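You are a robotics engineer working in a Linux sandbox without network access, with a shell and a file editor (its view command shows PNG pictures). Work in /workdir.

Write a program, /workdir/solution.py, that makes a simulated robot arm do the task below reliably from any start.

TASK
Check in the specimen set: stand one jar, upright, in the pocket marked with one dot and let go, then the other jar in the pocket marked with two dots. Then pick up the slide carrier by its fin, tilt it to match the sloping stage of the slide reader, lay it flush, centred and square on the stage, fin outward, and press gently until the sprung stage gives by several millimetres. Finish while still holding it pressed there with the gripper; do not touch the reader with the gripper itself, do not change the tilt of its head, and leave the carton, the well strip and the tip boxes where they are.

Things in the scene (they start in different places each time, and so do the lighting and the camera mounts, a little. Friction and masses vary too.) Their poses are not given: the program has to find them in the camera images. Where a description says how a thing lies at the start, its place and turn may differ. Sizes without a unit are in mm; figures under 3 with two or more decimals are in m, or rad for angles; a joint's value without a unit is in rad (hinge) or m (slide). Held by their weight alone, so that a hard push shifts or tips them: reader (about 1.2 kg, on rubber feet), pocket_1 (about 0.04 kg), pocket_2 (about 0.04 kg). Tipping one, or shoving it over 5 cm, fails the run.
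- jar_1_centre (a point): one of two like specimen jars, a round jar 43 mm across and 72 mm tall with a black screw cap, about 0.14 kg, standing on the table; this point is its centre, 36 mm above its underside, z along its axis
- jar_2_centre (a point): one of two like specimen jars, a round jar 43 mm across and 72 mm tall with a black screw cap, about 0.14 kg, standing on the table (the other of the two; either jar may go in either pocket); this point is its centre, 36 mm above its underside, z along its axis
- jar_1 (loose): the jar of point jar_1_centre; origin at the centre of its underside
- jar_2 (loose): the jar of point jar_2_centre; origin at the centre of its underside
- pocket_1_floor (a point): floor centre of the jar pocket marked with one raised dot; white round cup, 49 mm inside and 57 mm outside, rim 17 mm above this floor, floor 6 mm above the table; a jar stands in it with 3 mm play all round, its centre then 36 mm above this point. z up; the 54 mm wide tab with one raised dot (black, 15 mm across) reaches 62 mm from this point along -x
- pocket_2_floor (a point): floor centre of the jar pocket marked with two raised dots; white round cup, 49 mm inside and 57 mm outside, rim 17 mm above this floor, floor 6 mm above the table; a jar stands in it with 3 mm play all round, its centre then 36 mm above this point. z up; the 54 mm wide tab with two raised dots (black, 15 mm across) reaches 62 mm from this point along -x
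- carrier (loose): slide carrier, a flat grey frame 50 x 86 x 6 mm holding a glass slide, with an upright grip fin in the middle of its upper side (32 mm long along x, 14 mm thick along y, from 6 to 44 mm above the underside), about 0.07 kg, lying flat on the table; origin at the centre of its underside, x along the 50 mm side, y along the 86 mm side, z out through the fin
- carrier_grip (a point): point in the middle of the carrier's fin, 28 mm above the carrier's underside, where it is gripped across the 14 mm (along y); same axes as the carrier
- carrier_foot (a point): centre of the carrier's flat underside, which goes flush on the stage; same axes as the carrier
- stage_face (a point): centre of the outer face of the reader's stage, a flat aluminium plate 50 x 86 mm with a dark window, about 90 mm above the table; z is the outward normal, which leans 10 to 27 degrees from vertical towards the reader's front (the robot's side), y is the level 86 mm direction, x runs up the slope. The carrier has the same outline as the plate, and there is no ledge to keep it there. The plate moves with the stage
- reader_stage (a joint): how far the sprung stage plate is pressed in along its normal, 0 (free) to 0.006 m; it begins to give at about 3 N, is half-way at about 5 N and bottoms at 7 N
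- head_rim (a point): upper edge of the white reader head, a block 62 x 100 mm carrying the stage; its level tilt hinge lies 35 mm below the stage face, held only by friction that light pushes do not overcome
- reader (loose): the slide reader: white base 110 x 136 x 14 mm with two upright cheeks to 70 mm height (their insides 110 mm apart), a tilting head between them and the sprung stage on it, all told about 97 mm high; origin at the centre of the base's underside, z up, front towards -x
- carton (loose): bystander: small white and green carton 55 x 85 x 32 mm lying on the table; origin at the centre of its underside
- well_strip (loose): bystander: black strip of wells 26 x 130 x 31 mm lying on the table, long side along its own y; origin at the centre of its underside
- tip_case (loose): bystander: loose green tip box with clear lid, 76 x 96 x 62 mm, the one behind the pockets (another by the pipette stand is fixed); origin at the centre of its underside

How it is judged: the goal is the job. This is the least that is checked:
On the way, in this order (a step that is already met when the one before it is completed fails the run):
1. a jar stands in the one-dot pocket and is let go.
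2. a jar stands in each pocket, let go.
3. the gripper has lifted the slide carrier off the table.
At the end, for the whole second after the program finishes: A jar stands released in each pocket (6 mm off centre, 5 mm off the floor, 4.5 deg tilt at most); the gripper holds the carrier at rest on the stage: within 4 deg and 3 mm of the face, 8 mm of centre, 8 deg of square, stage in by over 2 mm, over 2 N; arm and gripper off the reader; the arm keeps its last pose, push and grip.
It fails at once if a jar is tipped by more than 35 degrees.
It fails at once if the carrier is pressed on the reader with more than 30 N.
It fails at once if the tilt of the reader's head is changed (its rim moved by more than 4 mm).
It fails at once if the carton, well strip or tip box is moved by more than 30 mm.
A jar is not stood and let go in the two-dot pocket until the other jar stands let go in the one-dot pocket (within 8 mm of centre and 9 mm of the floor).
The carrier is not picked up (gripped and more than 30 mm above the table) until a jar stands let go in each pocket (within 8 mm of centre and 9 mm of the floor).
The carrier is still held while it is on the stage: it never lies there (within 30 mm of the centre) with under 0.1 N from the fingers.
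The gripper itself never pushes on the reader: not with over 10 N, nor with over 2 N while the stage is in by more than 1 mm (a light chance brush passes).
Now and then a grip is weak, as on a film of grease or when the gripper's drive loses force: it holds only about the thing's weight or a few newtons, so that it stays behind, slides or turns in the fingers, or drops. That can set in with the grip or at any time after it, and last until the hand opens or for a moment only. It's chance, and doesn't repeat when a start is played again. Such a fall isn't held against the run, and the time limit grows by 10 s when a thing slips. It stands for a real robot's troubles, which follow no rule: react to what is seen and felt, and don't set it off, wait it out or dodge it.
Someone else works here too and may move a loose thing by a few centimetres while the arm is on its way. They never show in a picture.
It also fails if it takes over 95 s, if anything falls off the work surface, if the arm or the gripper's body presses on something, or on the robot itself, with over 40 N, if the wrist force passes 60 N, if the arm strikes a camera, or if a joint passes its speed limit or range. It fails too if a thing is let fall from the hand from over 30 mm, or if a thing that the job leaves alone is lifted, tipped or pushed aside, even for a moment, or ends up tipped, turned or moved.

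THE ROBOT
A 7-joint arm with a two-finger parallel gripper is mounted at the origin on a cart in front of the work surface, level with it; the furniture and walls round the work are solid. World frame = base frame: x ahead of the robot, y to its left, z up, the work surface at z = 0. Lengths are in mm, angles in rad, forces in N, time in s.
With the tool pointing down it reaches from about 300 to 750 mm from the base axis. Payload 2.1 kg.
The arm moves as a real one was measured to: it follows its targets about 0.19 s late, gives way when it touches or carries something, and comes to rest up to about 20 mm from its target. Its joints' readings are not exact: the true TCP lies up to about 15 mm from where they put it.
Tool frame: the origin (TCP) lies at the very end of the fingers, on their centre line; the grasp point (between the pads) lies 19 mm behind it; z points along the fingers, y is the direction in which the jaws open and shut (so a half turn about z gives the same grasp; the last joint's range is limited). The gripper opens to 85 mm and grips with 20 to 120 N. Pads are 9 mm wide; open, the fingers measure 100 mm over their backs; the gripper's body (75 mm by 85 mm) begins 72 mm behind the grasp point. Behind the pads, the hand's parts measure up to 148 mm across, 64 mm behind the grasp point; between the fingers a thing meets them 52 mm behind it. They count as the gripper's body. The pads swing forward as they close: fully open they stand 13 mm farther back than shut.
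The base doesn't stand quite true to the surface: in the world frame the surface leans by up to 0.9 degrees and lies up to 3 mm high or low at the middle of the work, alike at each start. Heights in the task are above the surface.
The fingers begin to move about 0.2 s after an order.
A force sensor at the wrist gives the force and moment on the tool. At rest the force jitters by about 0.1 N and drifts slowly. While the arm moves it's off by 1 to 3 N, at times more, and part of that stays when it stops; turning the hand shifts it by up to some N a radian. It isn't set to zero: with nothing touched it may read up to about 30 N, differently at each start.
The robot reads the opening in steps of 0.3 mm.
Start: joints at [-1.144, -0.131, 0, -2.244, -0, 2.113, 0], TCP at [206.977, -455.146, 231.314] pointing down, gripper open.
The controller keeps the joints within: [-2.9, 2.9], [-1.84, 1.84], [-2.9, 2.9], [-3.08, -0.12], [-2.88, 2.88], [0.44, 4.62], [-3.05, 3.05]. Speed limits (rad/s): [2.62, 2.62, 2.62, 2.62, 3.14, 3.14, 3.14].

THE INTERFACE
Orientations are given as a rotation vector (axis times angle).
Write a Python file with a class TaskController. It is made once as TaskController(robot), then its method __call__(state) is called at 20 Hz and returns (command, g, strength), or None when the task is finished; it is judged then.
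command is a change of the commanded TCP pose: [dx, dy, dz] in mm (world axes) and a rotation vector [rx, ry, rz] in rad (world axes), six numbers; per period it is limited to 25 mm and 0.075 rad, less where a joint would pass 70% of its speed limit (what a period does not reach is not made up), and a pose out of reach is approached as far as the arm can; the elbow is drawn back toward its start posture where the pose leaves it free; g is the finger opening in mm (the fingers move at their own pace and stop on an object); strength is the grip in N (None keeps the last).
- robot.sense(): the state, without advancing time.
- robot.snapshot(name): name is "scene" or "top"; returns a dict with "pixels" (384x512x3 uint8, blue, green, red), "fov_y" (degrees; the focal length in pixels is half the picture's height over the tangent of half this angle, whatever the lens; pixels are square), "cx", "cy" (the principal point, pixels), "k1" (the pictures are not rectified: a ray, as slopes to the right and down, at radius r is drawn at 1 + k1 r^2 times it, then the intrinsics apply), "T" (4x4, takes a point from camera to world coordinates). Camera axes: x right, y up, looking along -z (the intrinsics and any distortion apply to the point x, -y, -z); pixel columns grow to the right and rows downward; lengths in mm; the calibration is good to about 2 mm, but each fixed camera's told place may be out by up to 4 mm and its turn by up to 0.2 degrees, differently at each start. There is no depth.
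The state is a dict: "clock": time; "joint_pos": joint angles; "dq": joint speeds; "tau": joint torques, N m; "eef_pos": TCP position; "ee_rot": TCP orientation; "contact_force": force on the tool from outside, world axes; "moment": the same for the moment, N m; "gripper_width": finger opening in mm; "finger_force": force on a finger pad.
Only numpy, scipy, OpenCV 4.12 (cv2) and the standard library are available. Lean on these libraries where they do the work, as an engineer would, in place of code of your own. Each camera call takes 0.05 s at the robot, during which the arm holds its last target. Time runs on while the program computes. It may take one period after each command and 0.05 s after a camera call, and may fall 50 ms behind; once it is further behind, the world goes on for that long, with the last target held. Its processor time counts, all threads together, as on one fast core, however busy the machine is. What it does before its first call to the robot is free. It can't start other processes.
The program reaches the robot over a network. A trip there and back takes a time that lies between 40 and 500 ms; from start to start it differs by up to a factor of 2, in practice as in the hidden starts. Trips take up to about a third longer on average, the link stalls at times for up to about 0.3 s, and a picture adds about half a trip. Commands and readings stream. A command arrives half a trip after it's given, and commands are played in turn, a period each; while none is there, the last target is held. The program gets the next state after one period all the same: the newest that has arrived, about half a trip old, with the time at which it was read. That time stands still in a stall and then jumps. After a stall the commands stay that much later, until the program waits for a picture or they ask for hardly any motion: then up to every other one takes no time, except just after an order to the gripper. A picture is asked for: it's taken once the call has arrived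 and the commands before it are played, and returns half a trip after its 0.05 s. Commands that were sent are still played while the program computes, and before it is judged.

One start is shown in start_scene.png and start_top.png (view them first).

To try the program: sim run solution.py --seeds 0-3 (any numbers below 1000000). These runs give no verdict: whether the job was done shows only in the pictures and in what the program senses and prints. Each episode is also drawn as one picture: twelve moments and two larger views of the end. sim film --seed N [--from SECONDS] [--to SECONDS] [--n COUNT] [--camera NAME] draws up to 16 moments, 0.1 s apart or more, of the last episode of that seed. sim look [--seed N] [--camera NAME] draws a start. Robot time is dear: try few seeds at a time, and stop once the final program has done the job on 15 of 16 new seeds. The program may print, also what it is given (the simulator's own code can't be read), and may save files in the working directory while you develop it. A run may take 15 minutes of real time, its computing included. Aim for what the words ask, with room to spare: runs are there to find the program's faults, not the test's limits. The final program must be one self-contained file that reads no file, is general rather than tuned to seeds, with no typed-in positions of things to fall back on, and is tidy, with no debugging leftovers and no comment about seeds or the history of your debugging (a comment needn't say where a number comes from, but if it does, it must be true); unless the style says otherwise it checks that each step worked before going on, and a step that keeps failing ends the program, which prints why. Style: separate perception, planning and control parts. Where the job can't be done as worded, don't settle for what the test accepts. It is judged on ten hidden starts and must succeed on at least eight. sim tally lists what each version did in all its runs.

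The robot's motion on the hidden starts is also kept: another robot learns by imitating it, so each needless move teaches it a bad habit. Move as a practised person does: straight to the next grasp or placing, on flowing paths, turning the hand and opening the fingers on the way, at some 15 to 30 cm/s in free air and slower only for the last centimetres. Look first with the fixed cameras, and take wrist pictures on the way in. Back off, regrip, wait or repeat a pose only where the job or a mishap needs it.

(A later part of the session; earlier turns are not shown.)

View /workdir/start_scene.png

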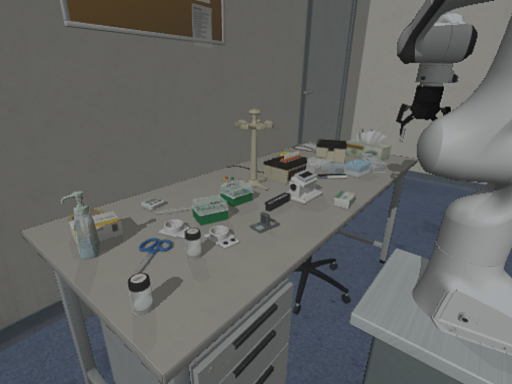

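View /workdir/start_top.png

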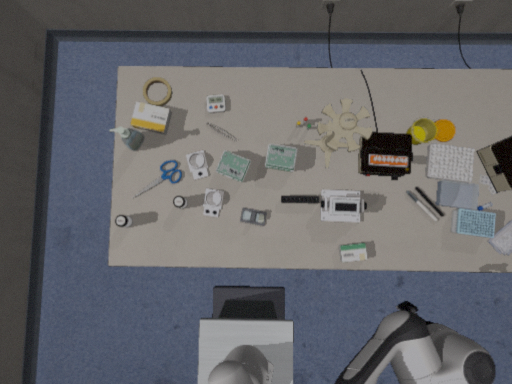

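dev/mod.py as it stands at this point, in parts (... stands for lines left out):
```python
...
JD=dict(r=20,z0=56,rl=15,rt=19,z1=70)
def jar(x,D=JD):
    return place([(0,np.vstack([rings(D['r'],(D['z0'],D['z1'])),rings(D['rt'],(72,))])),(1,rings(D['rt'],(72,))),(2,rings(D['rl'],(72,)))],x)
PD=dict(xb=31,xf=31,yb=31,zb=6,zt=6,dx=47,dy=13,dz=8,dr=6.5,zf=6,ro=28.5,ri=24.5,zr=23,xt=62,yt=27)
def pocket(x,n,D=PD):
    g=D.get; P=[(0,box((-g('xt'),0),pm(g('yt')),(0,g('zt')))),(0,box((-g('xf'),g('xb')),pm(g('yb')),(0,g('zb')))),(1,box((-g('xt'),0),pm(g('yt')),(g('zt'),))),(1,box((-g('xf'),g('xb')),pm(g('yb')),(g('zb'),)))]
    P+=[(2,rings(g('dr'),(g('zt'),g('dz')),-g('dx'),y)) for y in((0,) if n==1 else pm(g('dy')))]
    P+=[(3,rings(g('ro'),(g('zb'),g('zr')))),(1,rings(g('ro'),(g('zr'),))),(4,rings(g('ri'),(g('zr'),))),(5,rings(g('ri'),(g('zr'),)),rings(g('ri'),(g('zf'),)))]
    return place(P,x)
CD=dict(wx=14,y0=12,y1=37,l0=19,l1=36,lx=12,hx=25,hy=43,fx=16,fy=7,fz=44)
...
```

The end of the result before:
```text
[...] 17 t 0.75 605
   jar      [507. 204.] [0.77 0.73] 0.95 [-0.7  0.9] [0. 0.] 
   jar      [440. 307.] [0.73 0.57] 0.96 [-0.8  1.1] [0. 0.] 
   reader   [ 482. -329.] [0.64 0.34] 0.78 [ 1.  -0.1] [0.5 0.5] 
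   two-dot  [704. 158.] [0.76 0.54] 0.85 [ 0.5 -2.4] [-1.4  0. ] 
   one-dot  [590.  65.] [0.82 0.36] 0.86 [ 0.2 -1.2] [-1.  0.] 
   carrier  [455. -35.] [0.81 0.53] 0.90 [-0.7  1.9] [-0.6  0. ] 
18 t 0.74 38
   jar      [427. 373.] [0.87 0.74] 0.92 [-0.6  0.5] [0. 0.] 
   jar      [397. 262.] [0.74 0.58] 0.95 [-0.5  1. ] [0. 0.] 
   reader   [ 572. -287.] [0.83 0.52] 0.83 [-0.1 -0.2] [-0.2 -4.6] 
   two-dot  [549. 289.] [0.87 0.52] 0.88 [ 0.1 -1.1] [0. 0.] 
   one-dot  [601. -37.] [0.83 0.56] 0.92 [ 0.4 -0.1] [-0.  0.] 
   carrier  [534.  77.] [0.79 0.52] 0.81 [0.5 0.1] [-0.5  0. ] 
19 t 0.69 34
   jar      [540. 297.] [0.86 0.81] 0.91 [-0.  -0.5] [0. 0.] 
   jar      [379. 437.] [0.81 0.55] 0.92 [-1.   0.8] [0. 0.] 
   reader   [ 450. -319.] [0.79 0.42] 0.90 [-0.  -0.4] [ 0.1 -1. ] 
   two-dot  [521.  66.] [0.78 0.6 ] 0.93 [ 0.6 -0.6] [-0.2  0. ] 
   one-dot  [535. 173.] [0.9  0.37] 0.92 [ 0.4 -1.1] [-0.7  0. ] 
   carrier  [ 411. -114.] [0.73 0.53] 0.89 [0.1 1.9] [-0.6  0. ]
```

```bash
cd /workdir/dev; export OMP_NUM_THREADS=1 OPENBLAS_NUM_THREADS=1
python3 - <<'E'
s=open('mod.py').read()
s=s.replace("xt=62,yt=27","xt=62,yt=27,ro2=29.5,ri2=24,zo=9").replace("(3,rings(g('ro'),(g('zb'),g('zr'))))","(3,np.vstack([rings(g('ro2'),(g('zb'),)),rings(g('ro'),(g('zr'),))]))").replace("rings(g('ri'),(g('zf'),))","rings(g('ri2'),(g('zf'),))")
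open('mod.py','w').write(s)
E
python3 caldim.py p1,p2 zr,zo
python3 - <<'E'
from u import *
d=load(11); cv2.imwrite('/tmp/b.png',np.vstack([cv2.imread('/tmp/p1.png'),np.hstack([crop(d['scene']['pixels'],*proj(d['scene'],[540,-80,30])[0],75,960,1.6),crop(d['top']['pixels'],*proj(d['top'],[540,-90,30])[0],85,960,1.3)])]))
E
```

View /tmp/b.png

```text
['p1', 'p2'] 0.23976819620809284 {'xb': 30.5, 'xf': 31.8, 'yb': 31.9, 'zb': 6.5, 'zt': 6.6, 'dx': 47.0, 'dy': 13.0, 'dz': 9.5, 'dr': 7.1, 'zf': 7.2, 'ro': 27.7, 'ri': 24.7, 'zr': 23, 'xt': 61.2, 'yt': 25.7, 'ro2': 28.6, 'ri2': 23.6, 'zo': 9}
yaw,tilt diff [0.30808765 0.        ] [0.50180165 0.        ]
top [146. 143. 127. 122. 129. 140.]
scene [196. 191. 180. 186. 204. 229.]
```

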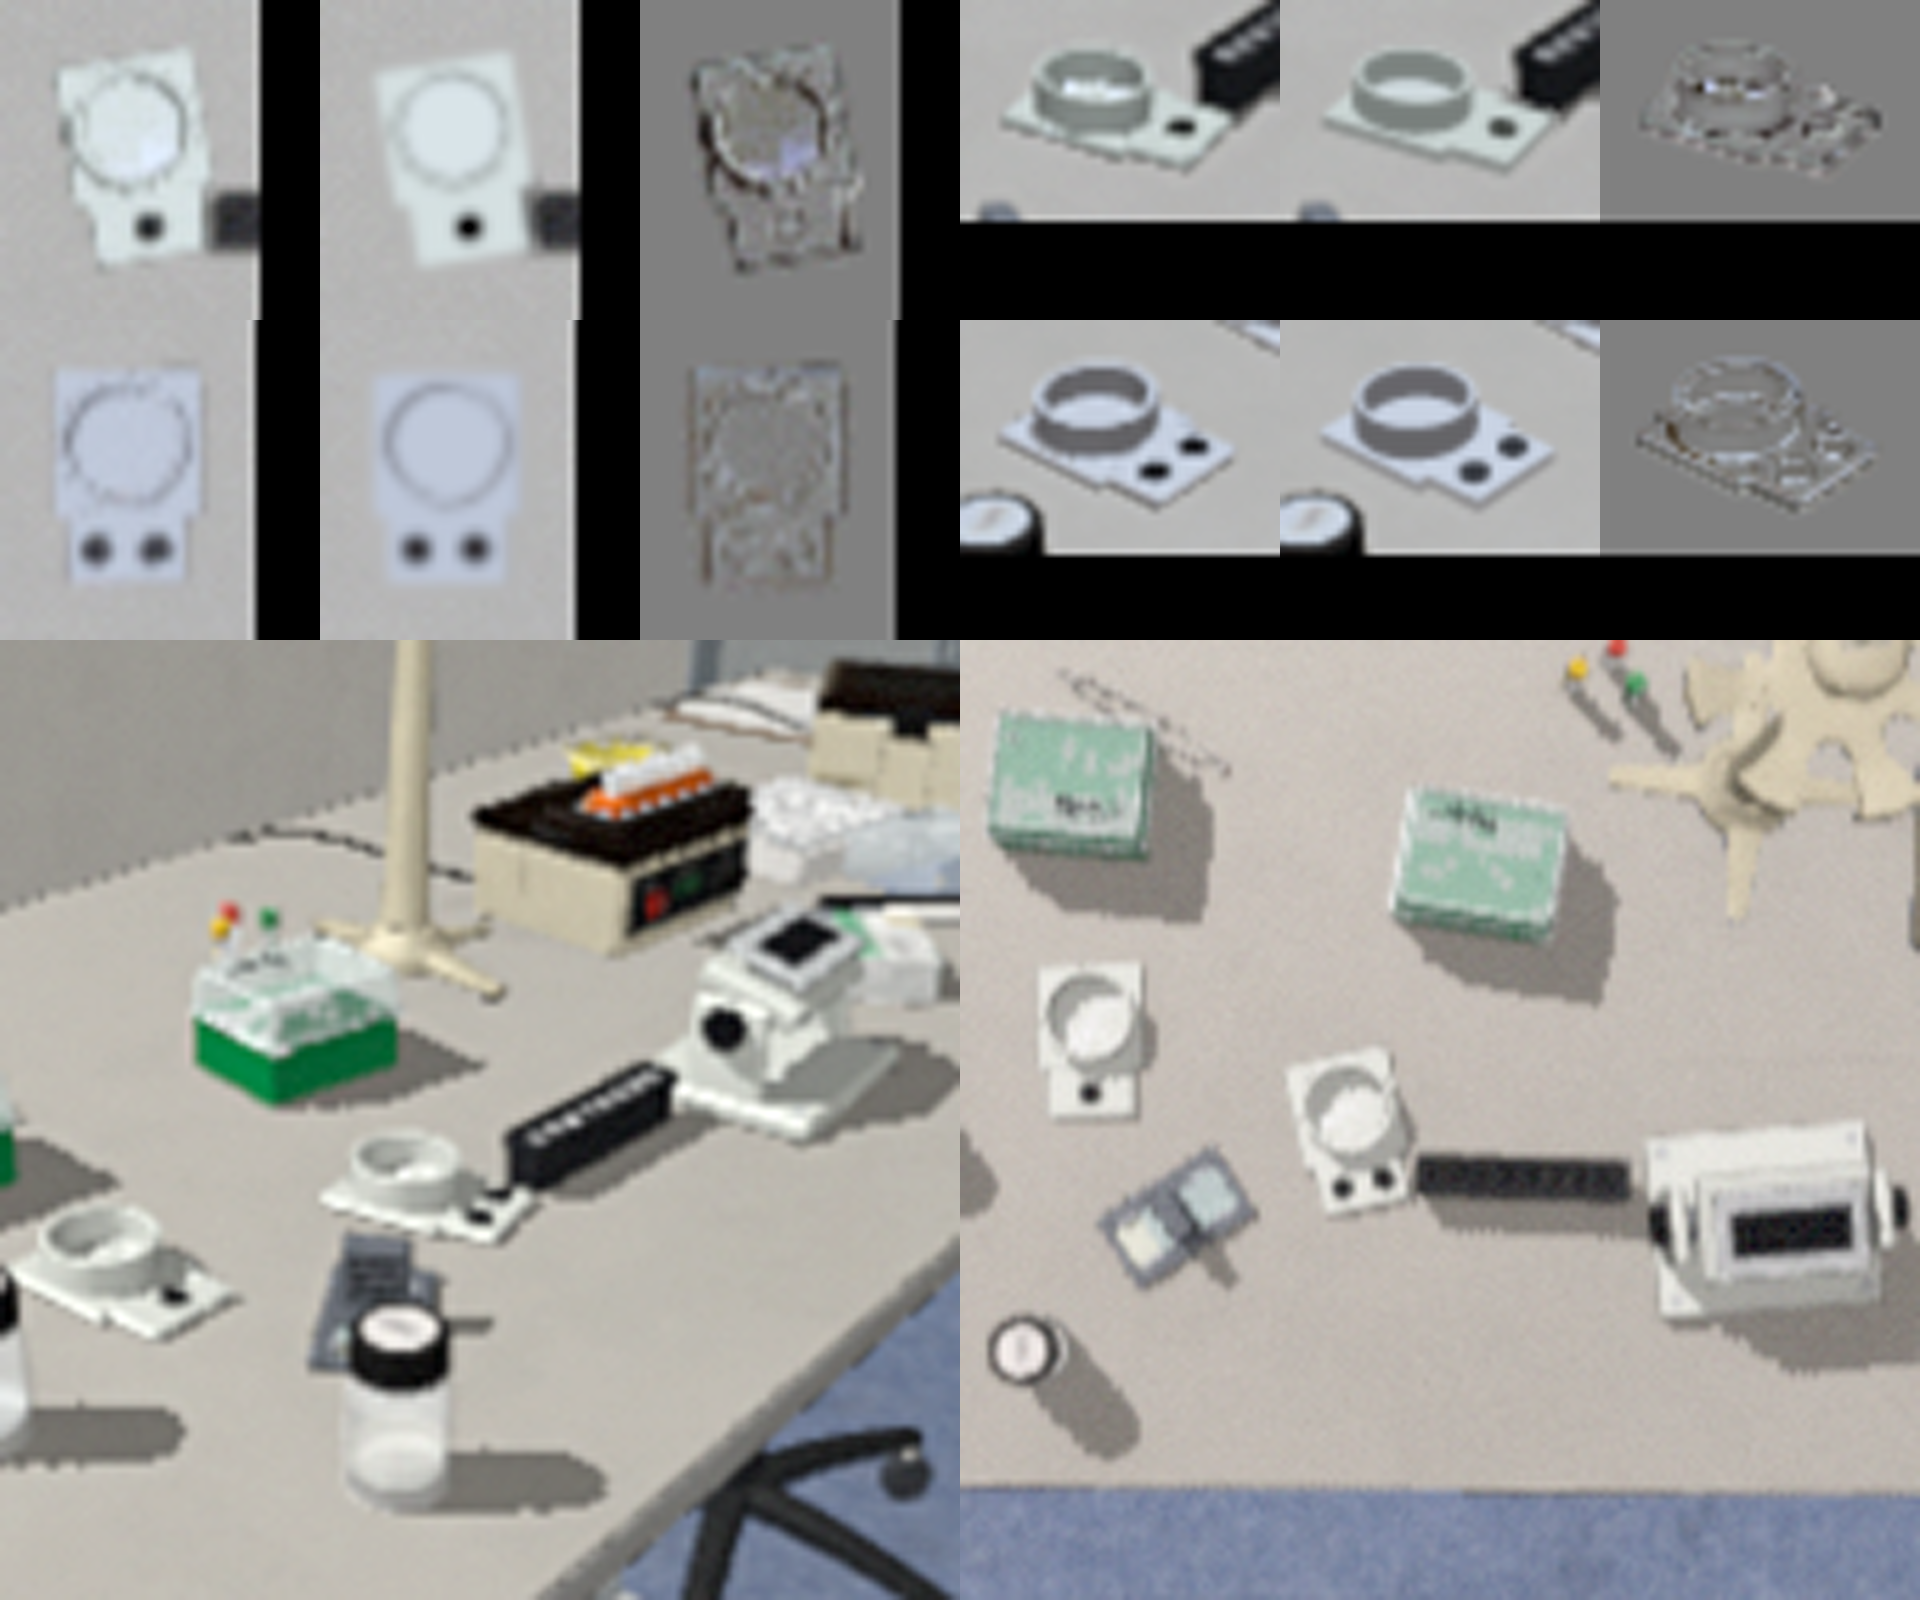

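```bash
cd /workdir/dev; export OMP_NUM_THREADS=1 OPENBLAS_NUM_THREADS=1
python3 - <<'E'
s=open('part1.py').read()
def rep(a,b):
    global s
    assert s.count(a)==1,a
    s=s.replace(a,b)
rep('''    plates = [((-61.3, 0), span(26)), ((-32, 31), span(32))]
    mouth = rings(24.6, (POCKET_RIM,))
    return ([(0, box(*plate, (0, 6))) for plate in plates]
            + [(1, box(*plate, (6,))) for plate in plates]
            + [(2, rings(7, (6.3, 9.2), -47, y)) for y in dot_ys]
            + [(3, rings(28, (6, POCKET_RIM))), (1, rings(28, (POCKET_RIM,))), (4, mouth),
               (5, mouth, rings(24.6, (POCKET_FLOOR,)))])
''','''    plates = [((-61.2, 0), span(25.7)), ((-31.8, 30.5), span(31.9))]
    rim, mouth = rings(27.7, (POCKET_RIM,)), rings(24.7, (POCKET_RIM,))
    return ([(0, box(*plate, (0, 6.5))) for plate in plates]
            + [(1, box(*plate, (6.5,))) for plate in plates]
            + [(2, rings(7.1, (6.5, 9.5), -47, y)) for y in dot_ys]
            + [(3, np.vstack([rings(28.6, (6.5,)), rim])), (1, rim), (4, mouth),
               (5, mouth, rings(23.6, (7.2,)))])
''')
rep("prior=None, rounds=2)","prior=None)")
rep("Returns x and the picture's information.\"\"\"","Returns x, the picture's information\n        about it, and the brightness of each shade.\"\"\"")
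rep("        for _ in range(rounds):\n","        for _ in range(4):\n")
rep("            jacobian = None\n            for _ in range(4):","            jacobian, travel = None, 0\n            for _ in range(5):")
rep("                x += step @ basis\n","                x += step @ basis\n                travel += step\n")
rep("                cover = cover_at(x)\n        unit","                cover = cover_at(x)\n            if np.abs(travel).max() < 0.8:\n                break\n        unit")
rep("return x, unit @ normal @ unit.T","return Fit(x, unit @ normal @ unit.T, np.clip(colours.mean(1), 0.02, 3))")
rep("class Picture:",'Fit = namedtuple("Fit", "x information shades")\n\n\nclass Picture:')
rep("        self.kind, self.sightings = kind, {}\n","        self.kind, self.sightings = kind, {}\n        self.shades = np.array(kind.shades)     # as the scene camera sees it in this light\n")
rep("        return np.mean([self.place_from(camera) for camera in self.sightings], axis=0)",
"""        return np.average([self.place_from(camera) for camera in self.sightings], axis=0,
                          weights=[self.WEIGHT[camera.name] for camera in self.sightings])""")
rep('''    registration as that improves."""
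''','''    registration as that improves."""
    WEIGHT = {"scene": 2, "top": 1}
''')
rep("JAR_OUTLINE = [(0, rings(JAR_RADIUS, (0, JAR_HEIGHT)))]\n","")
rep("height, head=(), before=()):","height, head=(), before=(),\n                 outline=None):")
rep("        self.radius, self.height = radius, height\n","        self.radius, self.height = radius, height\n        self.outline = outline or parts         # all of it that can hide something\n")
rep("[0], 66, JAR_RADIUS, JAR_HEIGHT)","[0], 66, JAR_RADIUS, JAR_HEIGHT,\n           outline=[(0, rings(JAR_RADIUS, (0, JAR_HEIGHT)))])")
s=s[:s.index("class Perception:")]
s+='''class Perception:
    WORK_X, WORK_Y = (290, 790), (-520, 500)    # the part of the table within reach
    WORK_AREA = box(np.linspace(340, 740, 20), np.linspace(-400, 440, 30), (0,))
    FOUND = 0.5                                 # least edge agreement that counts as a find
    MOVED = 3.5                                 # least change of place that counts as a move

    def __init__(self, robot):
        self.robot = robot
        shots = {name: robot.snapshot(name) for name in ("top", "scene")}
        self.cameras = {name: Camera(name, shot) for name, shot in shots.items()}
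        self.registration = Registration(self.cameras)
        self.top, self.scene = (Picture(self.cameras[name], shot, self.WORK_AREA)
                                for name, shot in shots.items())
        self.tip_boxes = self._find_tip_boxes(shots["top"]["pixels"])
        self.jars, self.pockets, self.carrier, self.reader = [], [], None, None
        self.filled = []                        # pockets in which a jar stands
        self.hand = None                        # the hand's pose in the scene picture
        self.in_front = []                      # outlines of the hand and its load in it

    def survey(self):
        """Find everything in the first two pictures."""
        for _ in range(2):
            self.jars.append(self.find(JAR))
        self.reader = self.find(READER)
        for kind in (POCKET_2, POCKET_1):
            self.pockets.insert(0, self.find(kind))
        self.carrier = self.find(CARRIER)

    def things(self):
        return [thing for thing in (*self.jars, *self.pockets, self.carrier, self.reader) if thing]

    def standing(self, but=None):
        """(kind, pose) of everything known to be on the table."""
        return ([(thing.kind, thing.pose) for thing in self.things() if thing is not but]
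                + [(JAR, pocket.pose.shifted(POCKET_FLOOR * UP))
                   for pocket in self.filled if pocket is not but])

    def _take(self, name):
        return Picture(self.cameras[name], self.robot.snapshot(name), self.WORK_AREA)

    def _find_tip_boxes(self, pixels):
        """Points on the lids of the green boxes."""
        green = cv2.inRange(cv2.cvtColor(pixels, cv2.COLOR_BGR2HSV), (50, 35, 40), (90, 255, 255))
        rows, cols = np.nonzero(cv2.blur(green, (11, 11))[::3, ::3] > 110)
        points = self.top.camera.point_at(3.0 * np.c_[cols, rows], 62)
        return points[(points[:, 0] > 450) & (np.abs(points[:, 1]) < 400)]

    def _hide_for(self, place, but=None):
        """Hide from the scene picture whatever stands before this place."""
        eye = self.scene.camera.pose.p
        self.scene.hide(*self.in_front, *(
            placed(kind.outline, pose) for kind, pose in self.standing(but)
            if kind in (JAR, CARRIER) and apart(pose.p, eye) < apart(place, eye) - 15))

    def _candidates(self, picture, kind, shades, near, yaws, reach, taken):
        """The best (score, place) matches around a place, best first and well apart."""
        found = []
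        for yaw in yaws:
            start = np.r_[near[:2], yaw, near[3]]
            scores, origin = picture.search(kind.at(start), shades, reach)
            for _ in range(4):
                _, score, _, peak = cv2.minMaxLoc(scores)
                cv2.circle(scores, peak, 6, 0, -1)
                found.append((score, shifted_place(picture.camera, kind, start, origin + peak)))
        kept = []
        for score, place in sorted(found, key=lambda match: -match[0]):
            if (self.WORK_X[0] < place[0] < self.WORK_X[1]
                    and self.WORK_Y[0] < place[1] < self.WORK_Y[1]
                    and all(apart(place, pose.p) > other.radius + 15 for other, pose in taken)
                    and all(apart(place, other) > 15 for _, other in kept)):
                kept.append((score, place))
        return kept[:3]

    def _dots_agree(self, kind, place):
        """For a pocket: whether the top picture is dark just where this one has its dots."""
        if kind not in (POCKET_1, POCKET_2):
            return True
        spots = kind.pose(place).apply(box((-47,), (-13, 0, 13), (9,)))
        left, middle, right = (cv2.getRectSubPix(self.top.colour, (2, 2), tuple(pixel)).mean()
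                               for pixel in self.top.camera.project(spots))
        return middle < min(left, right) if kind is POCKET_1 else middle > max(left, right)

    def find(self, kind):
        """Search the top picture for a thing not yet known; the scene picture has a vote.

        A thing that is seen in both also registers the two cameras to each other."""
        matches, votes, taken = [], [], self.standing()
        for y in (-250, 250):
            near = np.array([np.mean(self.WORK_X), y, 0, USUAL_TILT])
            matches += self._candidates(self.top, kind, kind.shades, near, kind.yaws, 78, taken)
        for _, place in sorted(matches, key=lambda match: -match[0])[:4]:
            score, shift = self.top.best_shift(kind.at(place), kind.shades, 2)
            place = shifted_place(self.top.camera, kind, place, shift)
            self._hide_for(place)
            second, _ = self.scene.best_shift(kind.at(place), kind.shades, self._doubt(place))
            votes.append(((3 * score + 2 * second) / 5, place))
        for vote, place in sorted(votes, key=lambda match: -match[0]):
            place = self.top.fit(kind.at, place, kind.steps).x
            if vote > 0.7 * self.FOUND and self._dots_agree(kind, place):
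                return self._enter(kind, place)
        raise Mishap(f"the {kind.name} is nowhere to be seen")

    def _doubt(self, place):
        """By how many pixels the scene picture may differ from the top one about a place."""
        point = np.r_[place[:2], 0]
        rows, camera = self.registration.pair_sensitivity(point), self.scene.camera
        spread = np.sqrt(np.trace(rows @ self.registration.cov @ rows.T))
        return int(1.5 + 1.5 * spread * camera.focal / np.linalg.norm(point - camera.pose.p))

    def _enter(self, kind, place):
        thing = Thing(kind)
        thing.record(self.top.camera, place)
        self._hide_for(place)
        if self.scene.share_in_view(kind.at(place)) < 0.6:
            return thing
        _, shift = self.scene.best_shift(kind.at(place), kind.shades, self._doubt(place))
        fit = self.scene.fit(kind.at, shifted_place(self.scene.camera, kind, place, shift),
                             kind.steps)
        rows = self.registration.pair_sensitivity(kind.anchor_at(place))
        thing.record(self.scene.camera, fit.x)
        if self.registration.update(rows, (place - fit.x)[:2], np.eye(2)):
            thing.shades = fit.shades**0.75 * thing.shades**0.25
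        else:
            del thing.sightings[self.scene.camera]
        return thing

    def look(self, load=None):
        """Take a scene picture and register the hand on it."""
        self.scene = self._take("scene")
        state = self.robot.sense()
        joints, opening = np.array(state["joint_pos"]), round(state["gripper_width"], 1)
        hand = self.registration.hand(joints)
        self.in_front = [placed(load.kind.outline, hand @ load.in_hand)] if load else []
        self._hide_for(hand.p)
        self._register_hand(joints, np.array(state["dq"]), opening)
        self.hand = self.registration.hand(joints)
        self.in_front = [placed(hand_outline(opening), self.hand)]

    def look_from_above(self):
        self.top = self._take("top")

    def _register_hand(self, joints, speeds, opening):
        registration, camera = self.registration, self.scene.camera
        hand = registration.hand(joints)
        middle = hand.apply(HAND_MIDDLE)

        def model(error):
            rotation = turn(error[3:]) @ hand.R
            return placed(hand_model(opening),
                          Pose(middle + error[:3] - rotation @ HAND_MIDDLE, rotation))

        score, shift = self.scene.best_shift(model(np.zeros(6)), HAND_SHADES, 12)
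        if score < 0.7 * self.FOUND:
            return
        depth = (camera.pose.p - middle) @ camera.pose.R[:, 2]
        start = np.r_[camera.pose.R[:, :2] @ (shift * (1, -1)) * depth / camera.focal, 0, 0, 0]
        prior = np.diag(np.array([20, 20, 20, 0.02, 0.02, 0.02])**-2.0)
        fit = self.scene.fit(model, start, (1.5, 1.5, 1.5, 0.02, 0.02, 0.03), prior)
        rows = registration.hand_sensitivity(joints)
        smear = rows[:, registration.JOINTS] @ speeds * PERIOD / 2
        noise = (2 * np.linalg.inv(fit.information + prior) + np.outer(smear, smear)
                 + np.diag(np.array([0.25, 0.25, 0.25, 0.003, 0.003, 0.006])**2))
        if not registration.update(rows, fit.x, noise) and score > 1.2 * self.FOUND:
            registration.distrust_joints()
            registration.update(rows, fit.x, noise)

    def find_again(self, thing):
        """Look for a thing in the scene picture, around where it was. True if it is seen."""
        kind, old, camera = thing.kind, thing.place, self.scene.camera
        self._hide_for(old, but=thing)
        reach = int(75 * camera.focal / np.linalg.norm(thing.pose.p - camera.pose.p))
        yaws = old[2] + np.radians(range(-24, 25, 8) if len(kind.yaws) > 1 else [0])
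        matches = self._candidates(self.scene, kind, thing.shades, old, yaws, reach,
                                   self.standing(but=thing))
        stayed, _ = self.scene.best_shift(kind.at(old), thing.shades, 1)
        score, place = next((match for match in matches if apart(match[1], old) < 100), (0, old))
        if max(score, stayed) < 0.7 * self.FOUND:
            return False
        prior = np.diag([0, 0, 0, 1e6])         # the head's tilt stays as it is
        place = self.scene.fit(kind.at, place if score > stayed + 0.05 else old,
                               kind.steps * (1, 1, 1, 0), prior).x
        if self.scene.best_shift(kind.at(place), thing.shades, 0)[0] < self.FOUND:
            return False
        if apart(place, old) > self.MOVED or abs(place[2] - old[2]) > 0.1:
            thing.sightings.clear()
            thing.record(camera, place)
        elif self.scene.share_in_view(kind.at(place)) > 0.6:
            before = thing.place_from(camera) if camera in thing.sightings else place
            thing.record(camera, (before + place) / 2)
        return True

    def find_in_hand(self, load):
        """Where the load is in the hand: its pose in the tool frame, or None if it isn't seen."""
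        kind = load.kind

        def in_hand(slip):
            """The load slid along the fingers and across them, and turned between the pads."""
            rotation, pads = turn((0, slip[2], 0)), -19 * UP
            return Pose(pads - rotation @ pads + (slip[1], 0, slip[0]), rotation) @ load.in_hand

        def model(slip):
            return placed(kind.parts, self.hand @ in_hand(slip))

        def score(slip):
            return self.scene.best_shift(model(slip), load.shades, 0)[0]

        self._hide_for(self.hand.p)
        slip = np.zeros(3)
        if score(slip) < 1.2 * self.FOUND:
            slip = max((np.array([slid, 0, 0]) for slid in np.arange(-3.0, 34, 3)), key=score)
        prior = np.diag(np.array([5, 0.1, 0.02])**-2.0)
        slip = self.scene.fit(model, slip, (1, 0, 0.03), prior).x
        seen = score(slip) > 0.8 * self.FOUND
        self.in_front.append(placed(kind.outline, self.hand @ in_hand(slip * seen)))
        return in_hand(slip) if seen else None


# ======================================================================================
# Planning
# ======================================================================================

CRUISE, LIFT, APPROACH, CREEP = 270.0, 190.0, 90.0, 14.0        # speeds
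TURN_RATE = 1.1

# opening on the way in, TCP heights for looking and gripping, width of the thing, grip force
Grasp = namedtuple("Grasp", "opening hover height width strength")
GRASPS = {JAR: Grasp(68, 98, 35, 2 * JAR_RADIUS, 50),
          CARRIER: Grasp(42, 72, 12, FIN_THICKNESS, 50)}
JAR_HOVER = 46.0                                # a carried jar's underside above the table
STAGE_HOVER = 38.0                              # the carrier's underside above the stage
FLIP = np.diag([1.0, -1.0, -1.0])


def pointing_down(position, yaw):
    return Pose(np.array(position, float), turn(UP * yaw) @ FLIP)


def yaw_of(pose):
    return np.arctan2(pose.R[1, 0], pose.R[0, 0])


def bearing(start, end):
    return np.arctan2(end[1] - start[1], end[0] - start[0])


def nearest_on_segment(point, start, end):
    """The point of the segment that is nearest in plan."""
    way = (end - start)[:2]
    share = np.clip((point - start)[:2] @ way / (way @ way + 1e-9), 0, 1)
    return start + share * (end - start)


def timed_path(start, legs, rounding):
    """One pose per period along (pose, speed) legs, with corners and speed changes smoothed
    over `rounding` seconds."""
    knots = np.array([np.r_[pose.p, rotvec_of(pose.R @ start.R.T)]
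                      for pose in (start, *(leg[0] for leg in legs))])
    times = np.cumsum([0] + [
        max(np.linalg.norm(change[:3]) / speed, np.linalg.norm(change[3:]) / TURN_RATE, 1e-3)
        for change, (_, speed) in zip(np.diff(knots, axis=0), legs)])
    radius = int(np.ceil(2 * rounding / PERIOD))
    clock = np.arange(1 - radius, np.ceil(times[-1] / PERIOD) + radius + 1) * PERIOD
    samples = np.column_stack([np.interp(clock, times, column) for column in knots.T])
    samples = gaussian_filter1d(samples, rounding / PERIOD, axis=0, mode="nearest", radius=radius)
    return [Pose(sample[:3], turn(sample[3:]) @ start.R) for sample in samples]


class Planner:
    INNER_REACH = 350.0
    HEADROOM, ELBOW_ROOM = 22.0, 50.0

    def __init__(self, perception):
        self.seen = perception

    def first_jar(self, hand):
        """The jar that makes the shorter round and leaves the one-dot pocket in sight."""
        one, two = (pocket.pose.p for pocket in self.seen.pockets)
        eye = self.seen.scene.camera.pose.p
        sight = one + (eye - one) * 170 / apart(eye, one)

        def cost(jar):
            first, second = jar.pose.p, next(o for o in self.seen.jars if o is not jar).pose.p
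            hides = apart(second, nearest_on_segment(second, one, sight)) < 45
            stops = hand.p, first, one, second, two
            return sum(map(apart, stops, stops[1:])) + 300 * hides

        return min(self.seen.jars, key=cost)

    def _jar_yaw(self, target, liked):
        """The hand's turn nearest to `liked` that leaves the fingers room around a jar."""
        centre = target.pose.p
        tall = [(pose.p, kind.radius) for kind, pose in self.seen.standing(but=target)
                if kind.height > POCKET_RIM] + [(point, 5) for point in self.seen.tip_boxes]
        points, radii = (np.array(column) for column in zip(*tall))

        def cost(yaw):
            across = 46 * np.array([-np.sin(yaw), np.cos(yaw), 0])
            room = min((np.linalg.norm((points - centre + s * across)[:, :2], axis=1) - radii).min()
                       for s in (-1, 1))
            return abs(yaw - liked) + 0.15 * max(0, 20 - room)

        return min(liked + np.radians(np.arange(-60, 91, 5)), key=cost)

    def grasp(self, thing, hand, hovering):
        """The hand's pose for gripping a thing."""
        place = thing.place
        if thing.kind is JAR:                   # jaws across the line of sight: the jar shows
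            facing = bearing(self.seen.scene.camera.pose.p, place)
            yaw = self._jar_yaw(thing, yaw_of(hand) if hovering else facing)
        else:
            now, final = yaw_of(hand), self.seen.reader.place[2]
            yaw = now + wrap(place[2] - now, np.pi)
            if not hovering:
                yaw = min(yaw, yaw + np.pi, key=lambda a: abs(a - now) + abs(a - final))
        return pointing_down((*place[:2], GRASPS[thing.kind].height), yaw)

    def jar_in_pocket(self, pocket, hand, in_hand):
        """The hand's pose when the jar stands upright in the pocket."""
        rotation = pointing_down((0, 0, 0), self._jar_yaw(pocket, yaw_of(hand))).R
        rotation = turn(np.cross(rotation @ in_hand.R[:, 2], UP)) @ rotation
        return Pose(pocket.pose.p + POCKET_FLOOR * UP - rotation @ in_hand.p, rotation)

    def stage(self):
        reader = self.seen.reader
        return reader.pose @ head_pose(reader.place[3]) @ Pose(HINGE_TO_STAGE * UP, np.eye(3))

    def transit(self, start, goal, target=None, hanging=0.0, girth=45.0, rise=0.0):
        """Legs up, across and down to `goal`, over whatever stands near the way.

        The load reaches `hanging` below the TCP and `girth` around it; the hand first goes
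        straight up to at least the height `rise`."""
        tops = [(pose.p, kind.radius, pose.p[2] + kind.height)
                for kind, pose in self.seen.standing(but=target)]
        tops += [(point, 0, point[2]) for point in self.seen.tip_boxes]
        height = max([goal.p[2] + 12] + [
            top + hanging + self.HEADROOM for point, radius, top in tops
            if apart(point, nearest_on_segment(point, start.p, goal.p))
            < radius + girth + self.ELBOW_ROOM])
        legs, leave = [], start.p
        if max(rise, height - 10) > start.p[2]:
            leave = np.r_[start.p[:2], max(rise, height)]
            legs.append((Pose(leave, start.R), LIFT))
        arrive = np.r_[goal.p[:2], height]
        inner = nearest_on_segment(np.zeros(3), leave, arrive)
        radius, length = np.hypot(*inner[:2]), apart(leave, arrive)
        if radius < self.INNER_REACH and 60 < apart(leave, inner) < length - 60:
            partly = turn(rotvec_of(goal.R @ start.R.T) * apart(leave, inner) / length) @ start.R
            legs.append((Pose(np.r_[inner[:2] * self.INNER_REACH / radius, inner[2]], partly),
                         CRUISE))
        return legs + [(Pose(arrive, goal.R), CRUISE), (goal, LIFT)]

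    def out_of_view(self, place):
        """A pose from which the arm hides this place from neither camera."""
        angle = bearing((0, 0), place)
        angle += 0.8 if angle < -0.35 else -0.8
        return pointing_down((370 * np.cos(angle), 370 * np.sin(angle), 220), min(angle, 0) - 0.2)


# ======================================================================================
# Control
# ======================================================================================

class Slipped(Mishap):
    """The load has left the fingers."""


class Bumped(Mishap):
    """The hand or its load met something."""


class Arm:
    """Turns wanted poses into commands. Its moves are generators that yield once a period.

    The arm sags and sticks by several millimetres, so a trim on the command integrates the
    tracking error, measured against where the hand was wanted one delay ago."""
    DELAY = 0.36
    TRIM_GAIN, TRIM_LIMIT = 1.7, np.array([25, 25, 25, 0.12, 0.12, 0.15])
    BUMP = 9.0

    def __init__(self, state, registration):
        self.registration = registration
        self.history = deque(maxlen=24)         # (time, wanted pose as the joints would read it)
        self.forces = deque(maxlen=4)
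        self.time = state["clock"]
        self.state = state
        self.update(state)
        self.wanted = self.commanded = self.read
        self.trim, self.tare = np.zeros(6), np.zeros(6)
        self.opening, self.strength = state["gripper_width"], None
        self.held_width = None

    def update(self, state):
        self.fresh = state["clock"] > self.state["clock"]
        self.state = state
        self.time = max(self.time + PERIOD, state["clock"])
        self.joints = np.array(state["joint_pos"])
        self.read = Pose(np.array(state["eef_pos"]), turn(state["ee_rot"]))
        self.forces.append(np.r_[state["contact_force"], state["moment"]])

    @property
    def pose(self):
        """Where the hand truly is."""
        return self.registration.hand(self.joints)

    @property
    def aim(self):
        """Where the hand is wanted."""
        pose = self.pose
        return Pose(self.wanted.p + pose.p - self.read.p, pose.R @ self.read.R.T @ self.wanted.R)

    @property
    def force(self):
        return (np.mean(list(self.forces)[-2:], axis=0) - self.tare)[:3]

    def zero_force(self):
        self.tare = np.mean(self.forces, axis=0)

    def _tracking_error(self):
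        """The error to the nearest of the poses that may be due now, and their speed."""
        due = [pose for time, pose in self.history
               if -0.2 < time - (self.time - self.DELAY) < 0.08]
        if not due:
            return np.zeros(6), 0.0
        errors = np.array([np.r_[pose.p - self.read.p, rotvec_of(pose.R @ self.read.R.T)]
                           for pose in (due[0], due[-1])])
        speed = np.linalg.norm(due[-1].p - due[0].p) / (PERIOD * len(due))
        return np.clip(0, errors.min(0), errors.max(0)), speed

    def command(self, aim=None, pressing=None):
        """One period's command. Along `pressing` the arm is left to give way."""
        if aim is not None:
            pose = self.pose
            self.wanted = Pose(aim.p - pose.p + self.read.p, self.read.R @ pose.R.T @ aim.R)
        self.history.append((self.time, self.wanted))
        error, speed = self._tracking_error()
        if pressing is not None:
            error[:3] -= (error[:3] @ pressing) * pressing
        if self.fresh:
            gain = self.TRIM_GAIN * PERIOD / (1 + (speed / 110)**4)
            self.trim = np.clip(self.trim + gain * error, -self.TRIM_LIMIT, self.TRIM_LIMIT)
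        target = Pose(self.wanted.p + self.trim[:3], turn(self.trim[3:]) @ self.wanted.R)
        change = np.r_[target.p - self.commanded.p, rotvec_of(target.R @ self.commanded.R.T)]
        change /= max(1, np.linalg.norm(change[:3]) / 22, np.linalg.norm(change[3:]) / 0.07)
        self.commanded = Pose(self.commanded.p + change[:3], turn(change[3:]) @ self.commanded.R)
        return change, self.opening, self.strength

    def take_up_error(self):
        """With the arm at rest, put all of its tracking error into the trim at once."""
        self.wanted = self.read
        self.trim = np.r_[self.commanded.p - self.read.p,
                          rotvec_of(self.commanded.R @ self.read.R.T)]
        self.history.clear()

    def halt(self):
        """Give up the rest of a move and stay where the hand is."""
        self.wanted = self.read
        self.history.clear()

    def _check_grip(self):
        if self.held_width and self.state["gripper_width"] < self.held_width - 7:
            self.held_width = None
            raise Slipped("the load slipped from the fingers")

    def wait(self, seconds):
        for _ in range(round(seconds / PERIOD)):
            self._check_grip()
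            yield self.command()

    def move(self, legs, rounding=0.12, bump=BUMP):
        """Follow (pose, speed) legs, and stop if the force changes by more than `bump`."""
        self.zero_force()
        for pose in timed_path(self.aim, legs, rounding):
            self._check_grip()
            self._check_force(bump)
            yield self.command(pose)

    def _check_force(self, bump):
        if np.linalg.norm(self.force) > bump:
            self.halt()
            raise Bumped("the hand met something on its way")

    def close_in(self, goal, across, along, patience=1.5, bump=BUMP):
        """Hold the aim until the hand is this near it, across the fingers and along them."""
        for _ in range(round(patience / PERIOD)):
            error = (self.pose.p - goal.p) @ goal.R
            if np.hypot(*error[:2]) < across and abs(error[2]) < along:
                return
            self._check_grip()
            self._check_force(bump)
            yield self.command(goal)

    def touch_down(self, goal, normal, force, beyond):
        """Lower the load to `goal` and at most `beyond` it, until it is borne with `force`.

        Returns how far short of the goal the hand stopped, or None if nothing was met."""
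        gap, speed = (self.aim.p - goal.p) @ normal, 0.0
        self.zero_force()
        while gap > -beyond:
            self._check_grip()
            if self.force @ normal > force:
                return (self.pose.p - goal.p) @ normal
            speed = min(speed + 12, np.clip(CREEP + 4 * gap, CREEP, 45))
            gap -= speed * PERIOD * self.fresh
            yield self.command(goal.shifted(gap * normal), pressing=normal)
        return None

    def press(self, normal, force, patience=5.0):
        """Push against `normal` until the force has come to rest at `force`."""
        aim, steady = self.aim, 0
        for _ in range(round(patience / PERIOD)):
            self._check_grip()
            lack = force - self.force @ normal
            steady = steady + self.fresh if abs(lack) < 0.6 else 0
            if steady >= 6:
                return
            aim = aim.shifted(-normal * np.clip(2.2 * lack, -CREEP, CREEP) * PERIOD * self.fresh)
            yield self.command(aim, pressing=normal)
        raise Mishap("the pressing force does not settle")

    def grip(self, width, strength):
        """Close on a thing of about this width. True if it is firmly held."""
        self.opening, self.strength = 0.0, strength
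        for _ in range(round(1.5 / PERIOD)):
            yield self.command()
            found = self.state["gripper_width"]
            if found < width - 6:
                break
            if self.state["finger_force"] > 0.5 * strength and found < width + 3:
                self.held_width = found
                return True
        return False

    def release(self, opening):
        """Open the fingers, and return once they have begun to part."""
        before = self.state["gripper_width"]
        self.opening, self.held_width = opening, None
        for _ in range(round(1.5 / PERIOD)):
            if self.state["gripper_width"] > min(before + 2, opening - 1):
                return
            yield self.command(pressing=UP)
        raise Mishap("the fingers do not open")


# ======================================================================================
# The job
# ======================================================================================

class Load:
    """A thing in the hand."""

    def __init__(self, thing, joints, registration):
        self.thing, self.kind, self.shades = thing, thing.kind, thing.shades
        self.joints, self.registration = joints, registration
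        self.slipped_to = None

    @property
    def in_hand(self):
        """Its pose in the tool frame: as it was gripped, unless it has been seen to slip."""
        if self.slipped_to is not None:
            return self.slipped_to
        relative = self.registration.hand(self.joints).inverse() @ self.thing.pose
        lean = turn((0, -np.arcsin(relative.R[0, 2]), 0))
        return Pose(relative.p * (1, 0, 1), lean @ FLIP)    # the jaws centre and square it


class Job:
    PRESS_FORCE = 6.2

    def __init__(self, robot):
        self.robot = robot
        self.seen = Perception(robot)
        self.plan = Planner(self.seen)
        self.arm = Arm(robot.sense(), self.seen.registration)
        self.load = None

    def run(self):
        self.seen.survey()
        for pocket in self.seen.pockets:
            jars = self.seen.jars
            jar = self.plan.first_jar(self.arm.aim) if len(jars) > 1 else jars[0]
            yield from self.pick(jar)
            self.seen.jars.remove(jar)
            yield from self.stand_jar(pocket)
        yield from self.pick(self.seen.carrier)
        self.seen.carrier = None
        yield from self.press_carrier()

    def look_at(self, thing):
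        yield from self.arm.wait(0.2)
        self.seen.look(self.load)
        if self.load:
            self.seen.find_in_hand(self.load)
        if not self.seen.find_again(thing):
            raise Mishap("not seen")
        self.arm.update(self.robot.sense())
        self.arm.take_up_error()

    def pick(self, thing):
        arm, grasp = self.arm, GRASPS[thing.kind]
        above = (grasp.hover - grasp.height) * UP
        hover = self.plan.grasp(thing, arm.aim, hovering=False).shifted(above)
        for command in arm.move(self.plan.transit(arm.aim, hover, thing, rise=112)):
            yield command
            if arm.pose.p[2] > 90:
                arm.opening = grasp.opening
        yield from self.look_at(thing)
        goal = self.plan.grasp(thing, arm.aim, hovering=True)
        lined_up = goal.shifted((thing.kind.height + 10 - grasp.height) * UP)
        yield from arm.move([(lined_up, APPROACH), (goal, APPROACH)], 0.08, bump=5)
        yield from arm.close_in(goal, 1.5, 5, bump=5)
        if not (yield from arm.grip(grasp.width, grasp.strength)):
            raise Mishap("no grip")
        self.load = Load(thing, arm.joints, self.seen.registration)

    def stand_jar(self, pocket):
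        arm, load = self.arm, self.load
        goal = self.plan.jar_in_pocket(pocket, arm.aim, load.in_hand)
        hover = goal.shifted((JAR_HOVER - POCKET_FLOOR) * UP)
        yield from arm.move(self.plan.transit(arm.aim, hover, pocket, load.in_hand.p[2], JAR_RADIUS))
        yield from self.look_at(pocket)
        goal = self.plan.jar_in_pocket(pocket, arm.aim, load.in_hand)
        mouth = goal.shifted((POCKET_RIM - POCKET_FLOOR + 5) * UP)
        yield from arm.move([(mouth.shifted(8 * UP), APPROACH), (mouth, APPROACH / 2)], 0.08)
        yield from arm.close_in(mouth, 1.0, 6)
        short = yield from arm.touch_down(goal, UP, 2.5, 18)
        print("short", short)
        if short is None or short > 8:
            raise Mishap("not in")
        yield from arm.release(64)
        self.load = None
        self.seen.filled.append(pocket)

    def press_carrier(self):
        arm, load = self.arm, self.load
        stage = self.plan.stage()
        hover = (stage @ load.in_hand.inverse()).shifted(STAGE_HOVER * stage.R[:, 2])
        yield from arm.move(self.plan.transit(arm.aim, hover, None, 22, 50))
        yield from self.look_at(self.seen.reader)
        stage = self.plan.stage()
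        goal, normal = stage @ load.in_hand.inverse(), stage.R[:, 2]
        near = goal.shifted(10 * normal)
        yield from arm.move([(goal.shifted(24 * normal), APPROACH), (near, APPROACH / 2)], 0.08)
        yield from arm.close_in(near, 1.5, 5)
        short = yield from arm.touch_down(goal, normal, 2.0, 20)
        print("short", short)
        yield from arm.press(normal, self.PRESS_FORCE)
        print("final", (arm.pose.p - goal.p) @ stage.R, np.degrees(rotvec_of(arm.pose.R @ goal.R.T)))


class TaskController:
    def __init__(self, robot):
        self.robot, self.job, self.steps = robot, None, None

    def __call__(self, state):
        if self.job is None:
            self.job = Job(self.robot)
            self.steps = self.job.run()
        else:
            self.job.arm.update(state)
        try:
            return next(self.steps, None)
        except Mishap as mishap:
            print(f"Giving up: {mishap}.")
            return None
'''
open('../solution.py','w').write(s)
E
cat > tail.py <<'E'

# ---- development logging ----
import pickle as _pk, time as _tm, sys as _sys
np.set_printoptions(suppress=True, precision=1, linewidth=200)
_L=dict(ticks=[],shots=[],ev=[]); _J=[None]
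def _now(): return _L['ticks'][-1]['st']['clock'] if _L['ticks'] else 0
def _say(*a): print('%5.1f'%_now(),*a)
class _Rb:
    def __init__(s,r): s.r=r
    def sense(s): return s.r.sense()
    def snapshot(s,n):
        d=s.r.snapshot(n); _L['shots'].append(dict(name=n,shot=d,st=s.r.sense(),k=len(_L['ticks']))); return d
def _wrapf(cls,name,post):
    f=getattr(cls,name)
    def g(s,*a,**k):
        pre=a[0].place if a and isinstance(a[0],Thing) else None
        t=_tm.process_time(); r=f(s,*a,**k); post(s,a,r,_tm.process_time()-t,pre); return r
    setattr(cls,name,g)
def _p1(s,a,r,t,pre):
    th=a[0]; d=th.place-pre; _L['ev'].append(('again',len(_L['shots'])-1,th.kind.name,th.place,s.registration.mean))
    _say('  again',th.kind.name,r,th.place[:2],'MOVED' if np.hypot(*d[:2])>3 else 'd',d[:2],np.degrees(d[2:3]),'score %.2f view %.2f cpu %.2f'%(s.scene.best_shift(th.kind.at(th.place),th.shades,1)[0],s.scene.share_in_view(th.kind.at(th.place)),t))
_wrapf(Perception,'find_again',_p1)
def _p2(s,a,r,t,pre):
    h=a[0].in_hand; _L['ev'].append(('inhand',len(_L['shots'])-1,a[0].kind.name,tuple(h),tuple(s.hand),a[0].shades,s.registration.mean))
    _say('  inhand',h.p,'UNSEEN' if r is None else (r.p-h.p,np.degrees(rotvec_of(r.R@h.R.T))[1].round(1).item()),'cpu %.2f'%t)
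_wrapf(Perception,'find_in_hand',_p2)
_U=[None]
_ou=Registration.update
def _upd(s,rows,z,noise):
    m=s.mean.copy(); r=_ou(s,rows,z,noise); _U[0]=(z,r); _L['ev'].append(('kf',rows,z+rows@m,noise,r,len(_L['shots'])-1))
    if not r: _say('  KF REJECT',z)
    return r
Registration.update=_upd
def _p3(s,a,r,t,pre):
    v=s.registration.hand_sensitivity(a[0])[:3,18:]@a[1]
    _say('hand',*((_U[0][0][:3]@s.scene.camera.pose.R,np.degrees(_U[0][0][3:])) if _U[0] else ('NOHAND',)),'v',v,'cpu %.2f'%t); _U[0]=None
_wrapf(Perception,'_register_hand',_p3)
def _wrapg(cls,name,post):
    f=getattr(cls,name)
    def g(s,*a,**k):
        t=_now(); r=yield from f(s,*a,**k); post(s,a,r,_now()-t); return r
    g.__name__=name; setattr(cls,name,g)
_wrapg(Arm,'close_in',lambda s,a,r,t:_say('  close_in %.2fs'%t,s.pose.p-a[0].p,np.degrees(rotvec_of(s.pose.R@a[0].R.T))))
_wrapg(Arm,'grip',lambda s,a,r,t:_say('  grip',r,'%.2fs w %.1f ff %.1f'%(t,s.state['gripper_width'],s.state['finger_force']),s.force@s.pose.R))
_wrapg(Arm,'touch_down',lambda s,a,r,t:_say('  touch %.2fs'%t,r is not None,(s.pose.p-a[0].p)@a[0].R@FLIP,'F',s.force))
_wrapg(Arm,'press',lambda s,a,r,t:_say('  press %.2fs'%t,'tilt %.1f'%np.degrees(_J[0].seen.reader.place[3]),'F',s.force@s.pose.R,'M',1000*(np.mean(s.forces,axis=0)-s.tare)[3:]@s.pose.R,'pose',(lambda e:(e.p,np.degrees(rotvec_of(e.R))))(_J[0].plan.stage().inverse()@s.pose@_J[0].load.in_hand)))
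_TC=TaskController
class TaskController(_TC):
    def __init__(s,r): super().__init__(_Rb(r))
    def __call__(s,st):
        try: c=super().__call__(st)
        except Exception:
            import traceback; print(traceback.format_exc()); c=None
        _J[0]=s.job; a=s.job.arm; g=s.steps; ph=[]
        while g is not None and hasattr(g,'gi_code'): ph.append(g.gi_code.co_name); g=g.gi_yieldfrom
        _L['ticks'].append(dict(st=st,wanted=tuple(a.wanted),cmd=tuple(a.commanded),trim=a.trim,F=a.force,ph='/'.join(p for p in ph[1:] if p!='g'),g=a.opening,t=a.time,true=tuple(a.pose)))
        if c is None or st['clock']>93:
            key='%.3f'%_L['shots'][0]['shot']['T'][0][3]; print('KEY',key); _pk.dump(_L,open('data/run_%s.pkl'%key,'wb')); return None
        return c
E
cat > go.sh <<'E'
#!/bin/bash
cd /workdir; cat solution.py dev/tail.py > dev/logged.py
sim run dev/logged.py --seeds $1 > /tmp/out.txt; cat /tmp/out.txt >> dev/all.log
awk '/^seed.*:/{s=$2; sub(":","",s)} /KEY/{print "mv data/run_"$2".pkl data/r"s".pkl"}' /tmp/out.txt | sh
cat /tmp/out.txt
E
chmod +x go.sh
python3 - <<'E'
s=open('../solution.py').read()
a=s.index("    def update(self, rows, surprise, noise):"); b=s.index("        self.mean = self.mean + gain")
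s=s[:a]+'''    def distrust_joints(self):
        """Allow for joint offsets far from the starting values."""
        self.cov[self.JOINTS, self.JOINTS] += np.diag((6 * self.JOINT_SPREAD)**2)

    def update(self, rows, surprise, noise):
        """Take in a measurement, unless it is too unlikely. True if it was taken."""
        expected = rows @ self.cov @ rows.T + noise
        if surprise @ np.linalg.solve(expected, surprise) > 16 + 2 * len(surprise):
            return False
        gain = np.linalg.solve(expected, rows @ self.cov).T
'''+s[b:]
s=s.replace("gain @ rows @ self.cov\n        self._apply()\n","gain @ rows @ self.cov\n        self._apply()\n        return True\n")
open('../solution.py','w').write(s)
E
cat > t1.py <<'E'
import sys; sys.path.insert(0,'..')
from solution import *; import u,time,glob,pickle
np.set_printoptions(suppress=True,linewidth=200)
class Rb:
    def __init__(s,d): s.d=d
    def snapshot(s,n): return s.d[n]
ou=Registration.update; ms=[]
def upd(s,rows,z,n): ms.append((rows,z+rows@s.mean)); return ou(s,rows,z,n)
Registration.update=upd
A=0;B=0;G={}; sel=np.tile(np.eye(6)[:,2:5],(3,1)); sel=np.r_[sel,np.zeros((7,3))]
for i in range(20):
    ms.clear(); t=time.process_time(); P=Perception(Rb(u.load(i))); C=P.registration.cov.copy(); P.survey(); t=time.process_time()-t
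    H=np.vstack([m[0] for m in ms]); z=np.hstack([m[1] for m in ms]); W=np.linalg.inv(H@C@H.T+np.eye(len(z))); A=A+(H@sel).T@W@H@sel; B=B+(H@sel).T@W@z
    o=[]
    for th in P.things():
        if len(th.sightings)==2: g=th.place_from(P.top.camera)-th.place_from(P.scene.camera); G.setdefault(th.kind.name,[]).append(g*[1,1,57.3,57.3])
        else: o.append(th.kind.name)
    print(i,'t %.2f'%t,len(P.tip_boxes),o,'tilt %.1f d %.1f'%(57.3*th.place[3],57.3*g[3]),[P.find_again(th) and round(P.scene.best_shift(th.kind.at(th.place),th.shades,0)[0],2) for th in P.things()])
for k,g in G.items(): print(k,np.mean(g,0).round(2),np.std(g,0).round(2))
print(np.linalg.solve(A,B),np.sqrt(np.diag(np.linalg.inv(A))))
E
python3 t1.py
```

```text
0 t 0.73 30 [] tilt 12.9 d 0.1 [0.93, 0.95, 0.94, 0.95, 0.93, 0.84]
1 t 0.73 38 [] tilt 16.8 d -0.4 [0.91, 0.95, 0.91, 0.83, 0.86, 0.74]
2 t 0.74 14 [] tilt 17.7 d -1.0 [0.92, 0.97, 0.78, 0.83, 0.75, 0.77]
3 t 0.80 3 [] tilt 10.9 d 0.2 [0.96, 0.93, 0.93, 0.95, 0.93, 0.91]
4 t 0.70 44 [] tilt 18.1 d -0.9 [0.96, 0.91, 0.94, 0.96, 0.81, 0.82]
5 t 0.69 42 [] tilt 17.2 d -1.0 [0.95, 0.98, 0.95, 0.95, 0.93, 0.81]
6 t 0.66 25 [] tilt 22.3 d -0.1 [0.94, 0.93, 0.94, 0.95, 0.85, 0.78]
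7 t 0.69 0 [] tilt 16.0 d 0.7 [0.93, 0.96, 0.95, 0.95, 0.92, 0.74]
8 t 0.67 34 [] tilt 19.4 d -2.0 [0.93, 0.89, 0.93, 0.96, 0.89, 0.86]
9 t 0.69 32 [] tilt 13.5 d 0.5 [0.95, 0.87, 0.94, 0.94, 0.93, 0.84]
10 t 0.69 12 [] tilt 23.2 d -0.5 [0.95, 0.93, 0.91, 0.89, 0.92, 0.81]
11 t 0.71 50 ['one-dot pocket', 'two-dot pocket', 'carrier'] tilt 19.2 d -2.0 [0.93, 0.8, False, False, 0.8, False]
12 t 0.61 35 ['one-dot pocket'] tilt 20.6 d -1.3 [0.92, 0.89, 0.82, 0.97, 0.93, 0.86]
13 t 0.68 11 [] tilt 20.8 d 0.6 [0.98, 0.93, 0.97, 0.97, 0.91, 0.9]
14 t 0.63 21 [] tilt 24.4 d -0.6 [0.95, 0.94, 0.91, 0.85, 0.87, 0.65]
15 t 0.69 20 [] tilt 23.6 d -4.5 [0.95, 0.86, 0.95, 0.87, 0.89, 0.76]
16 t 0.61 10 [] tilt 18.1 d -1.7 [0.96, 0.85, 0.96, 0.89, 0.92, 0.85]
17 t 0.52 14 [] tilt 12.2 d 1.0 [0.94, 0.95, 0.87, 0.9, 0.91, 0.8]
18 t 0.58 16 [] tilt 25.0 d -4.3 [0.93, 0.95, 0.95, 0.93, 0.84, 0.81]
19 t 0.67 0 [] tilt 16.8 d -1.0 [0.91, 0.91, 0.95, 0.95, 0.94, 0.88]
jar [-0.68  0.69  0.    0.  ] [0.34 0.55 0.   0.  ]
one-dot pocket [ 0.61 -1.21 -0.57  0.  ] [0.32 0.77 1.08 0.  ]
two-dot pocket [ 0.5  -1.09 -0.54  0.  ] [0.21 0.67 0.58 0.  ]
carrier [-0.12  0.79 -0.53  0.  ] [0.39 0.82 1.04 0.  ]
reader [ 0.31  0.1   0.13 -0.9 ] [0.44 0.43 0.73 1.43]
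[-0.05530433 -0.00468908 -0.01217554] [0.84944604 0.00070453 0.00102133]
```

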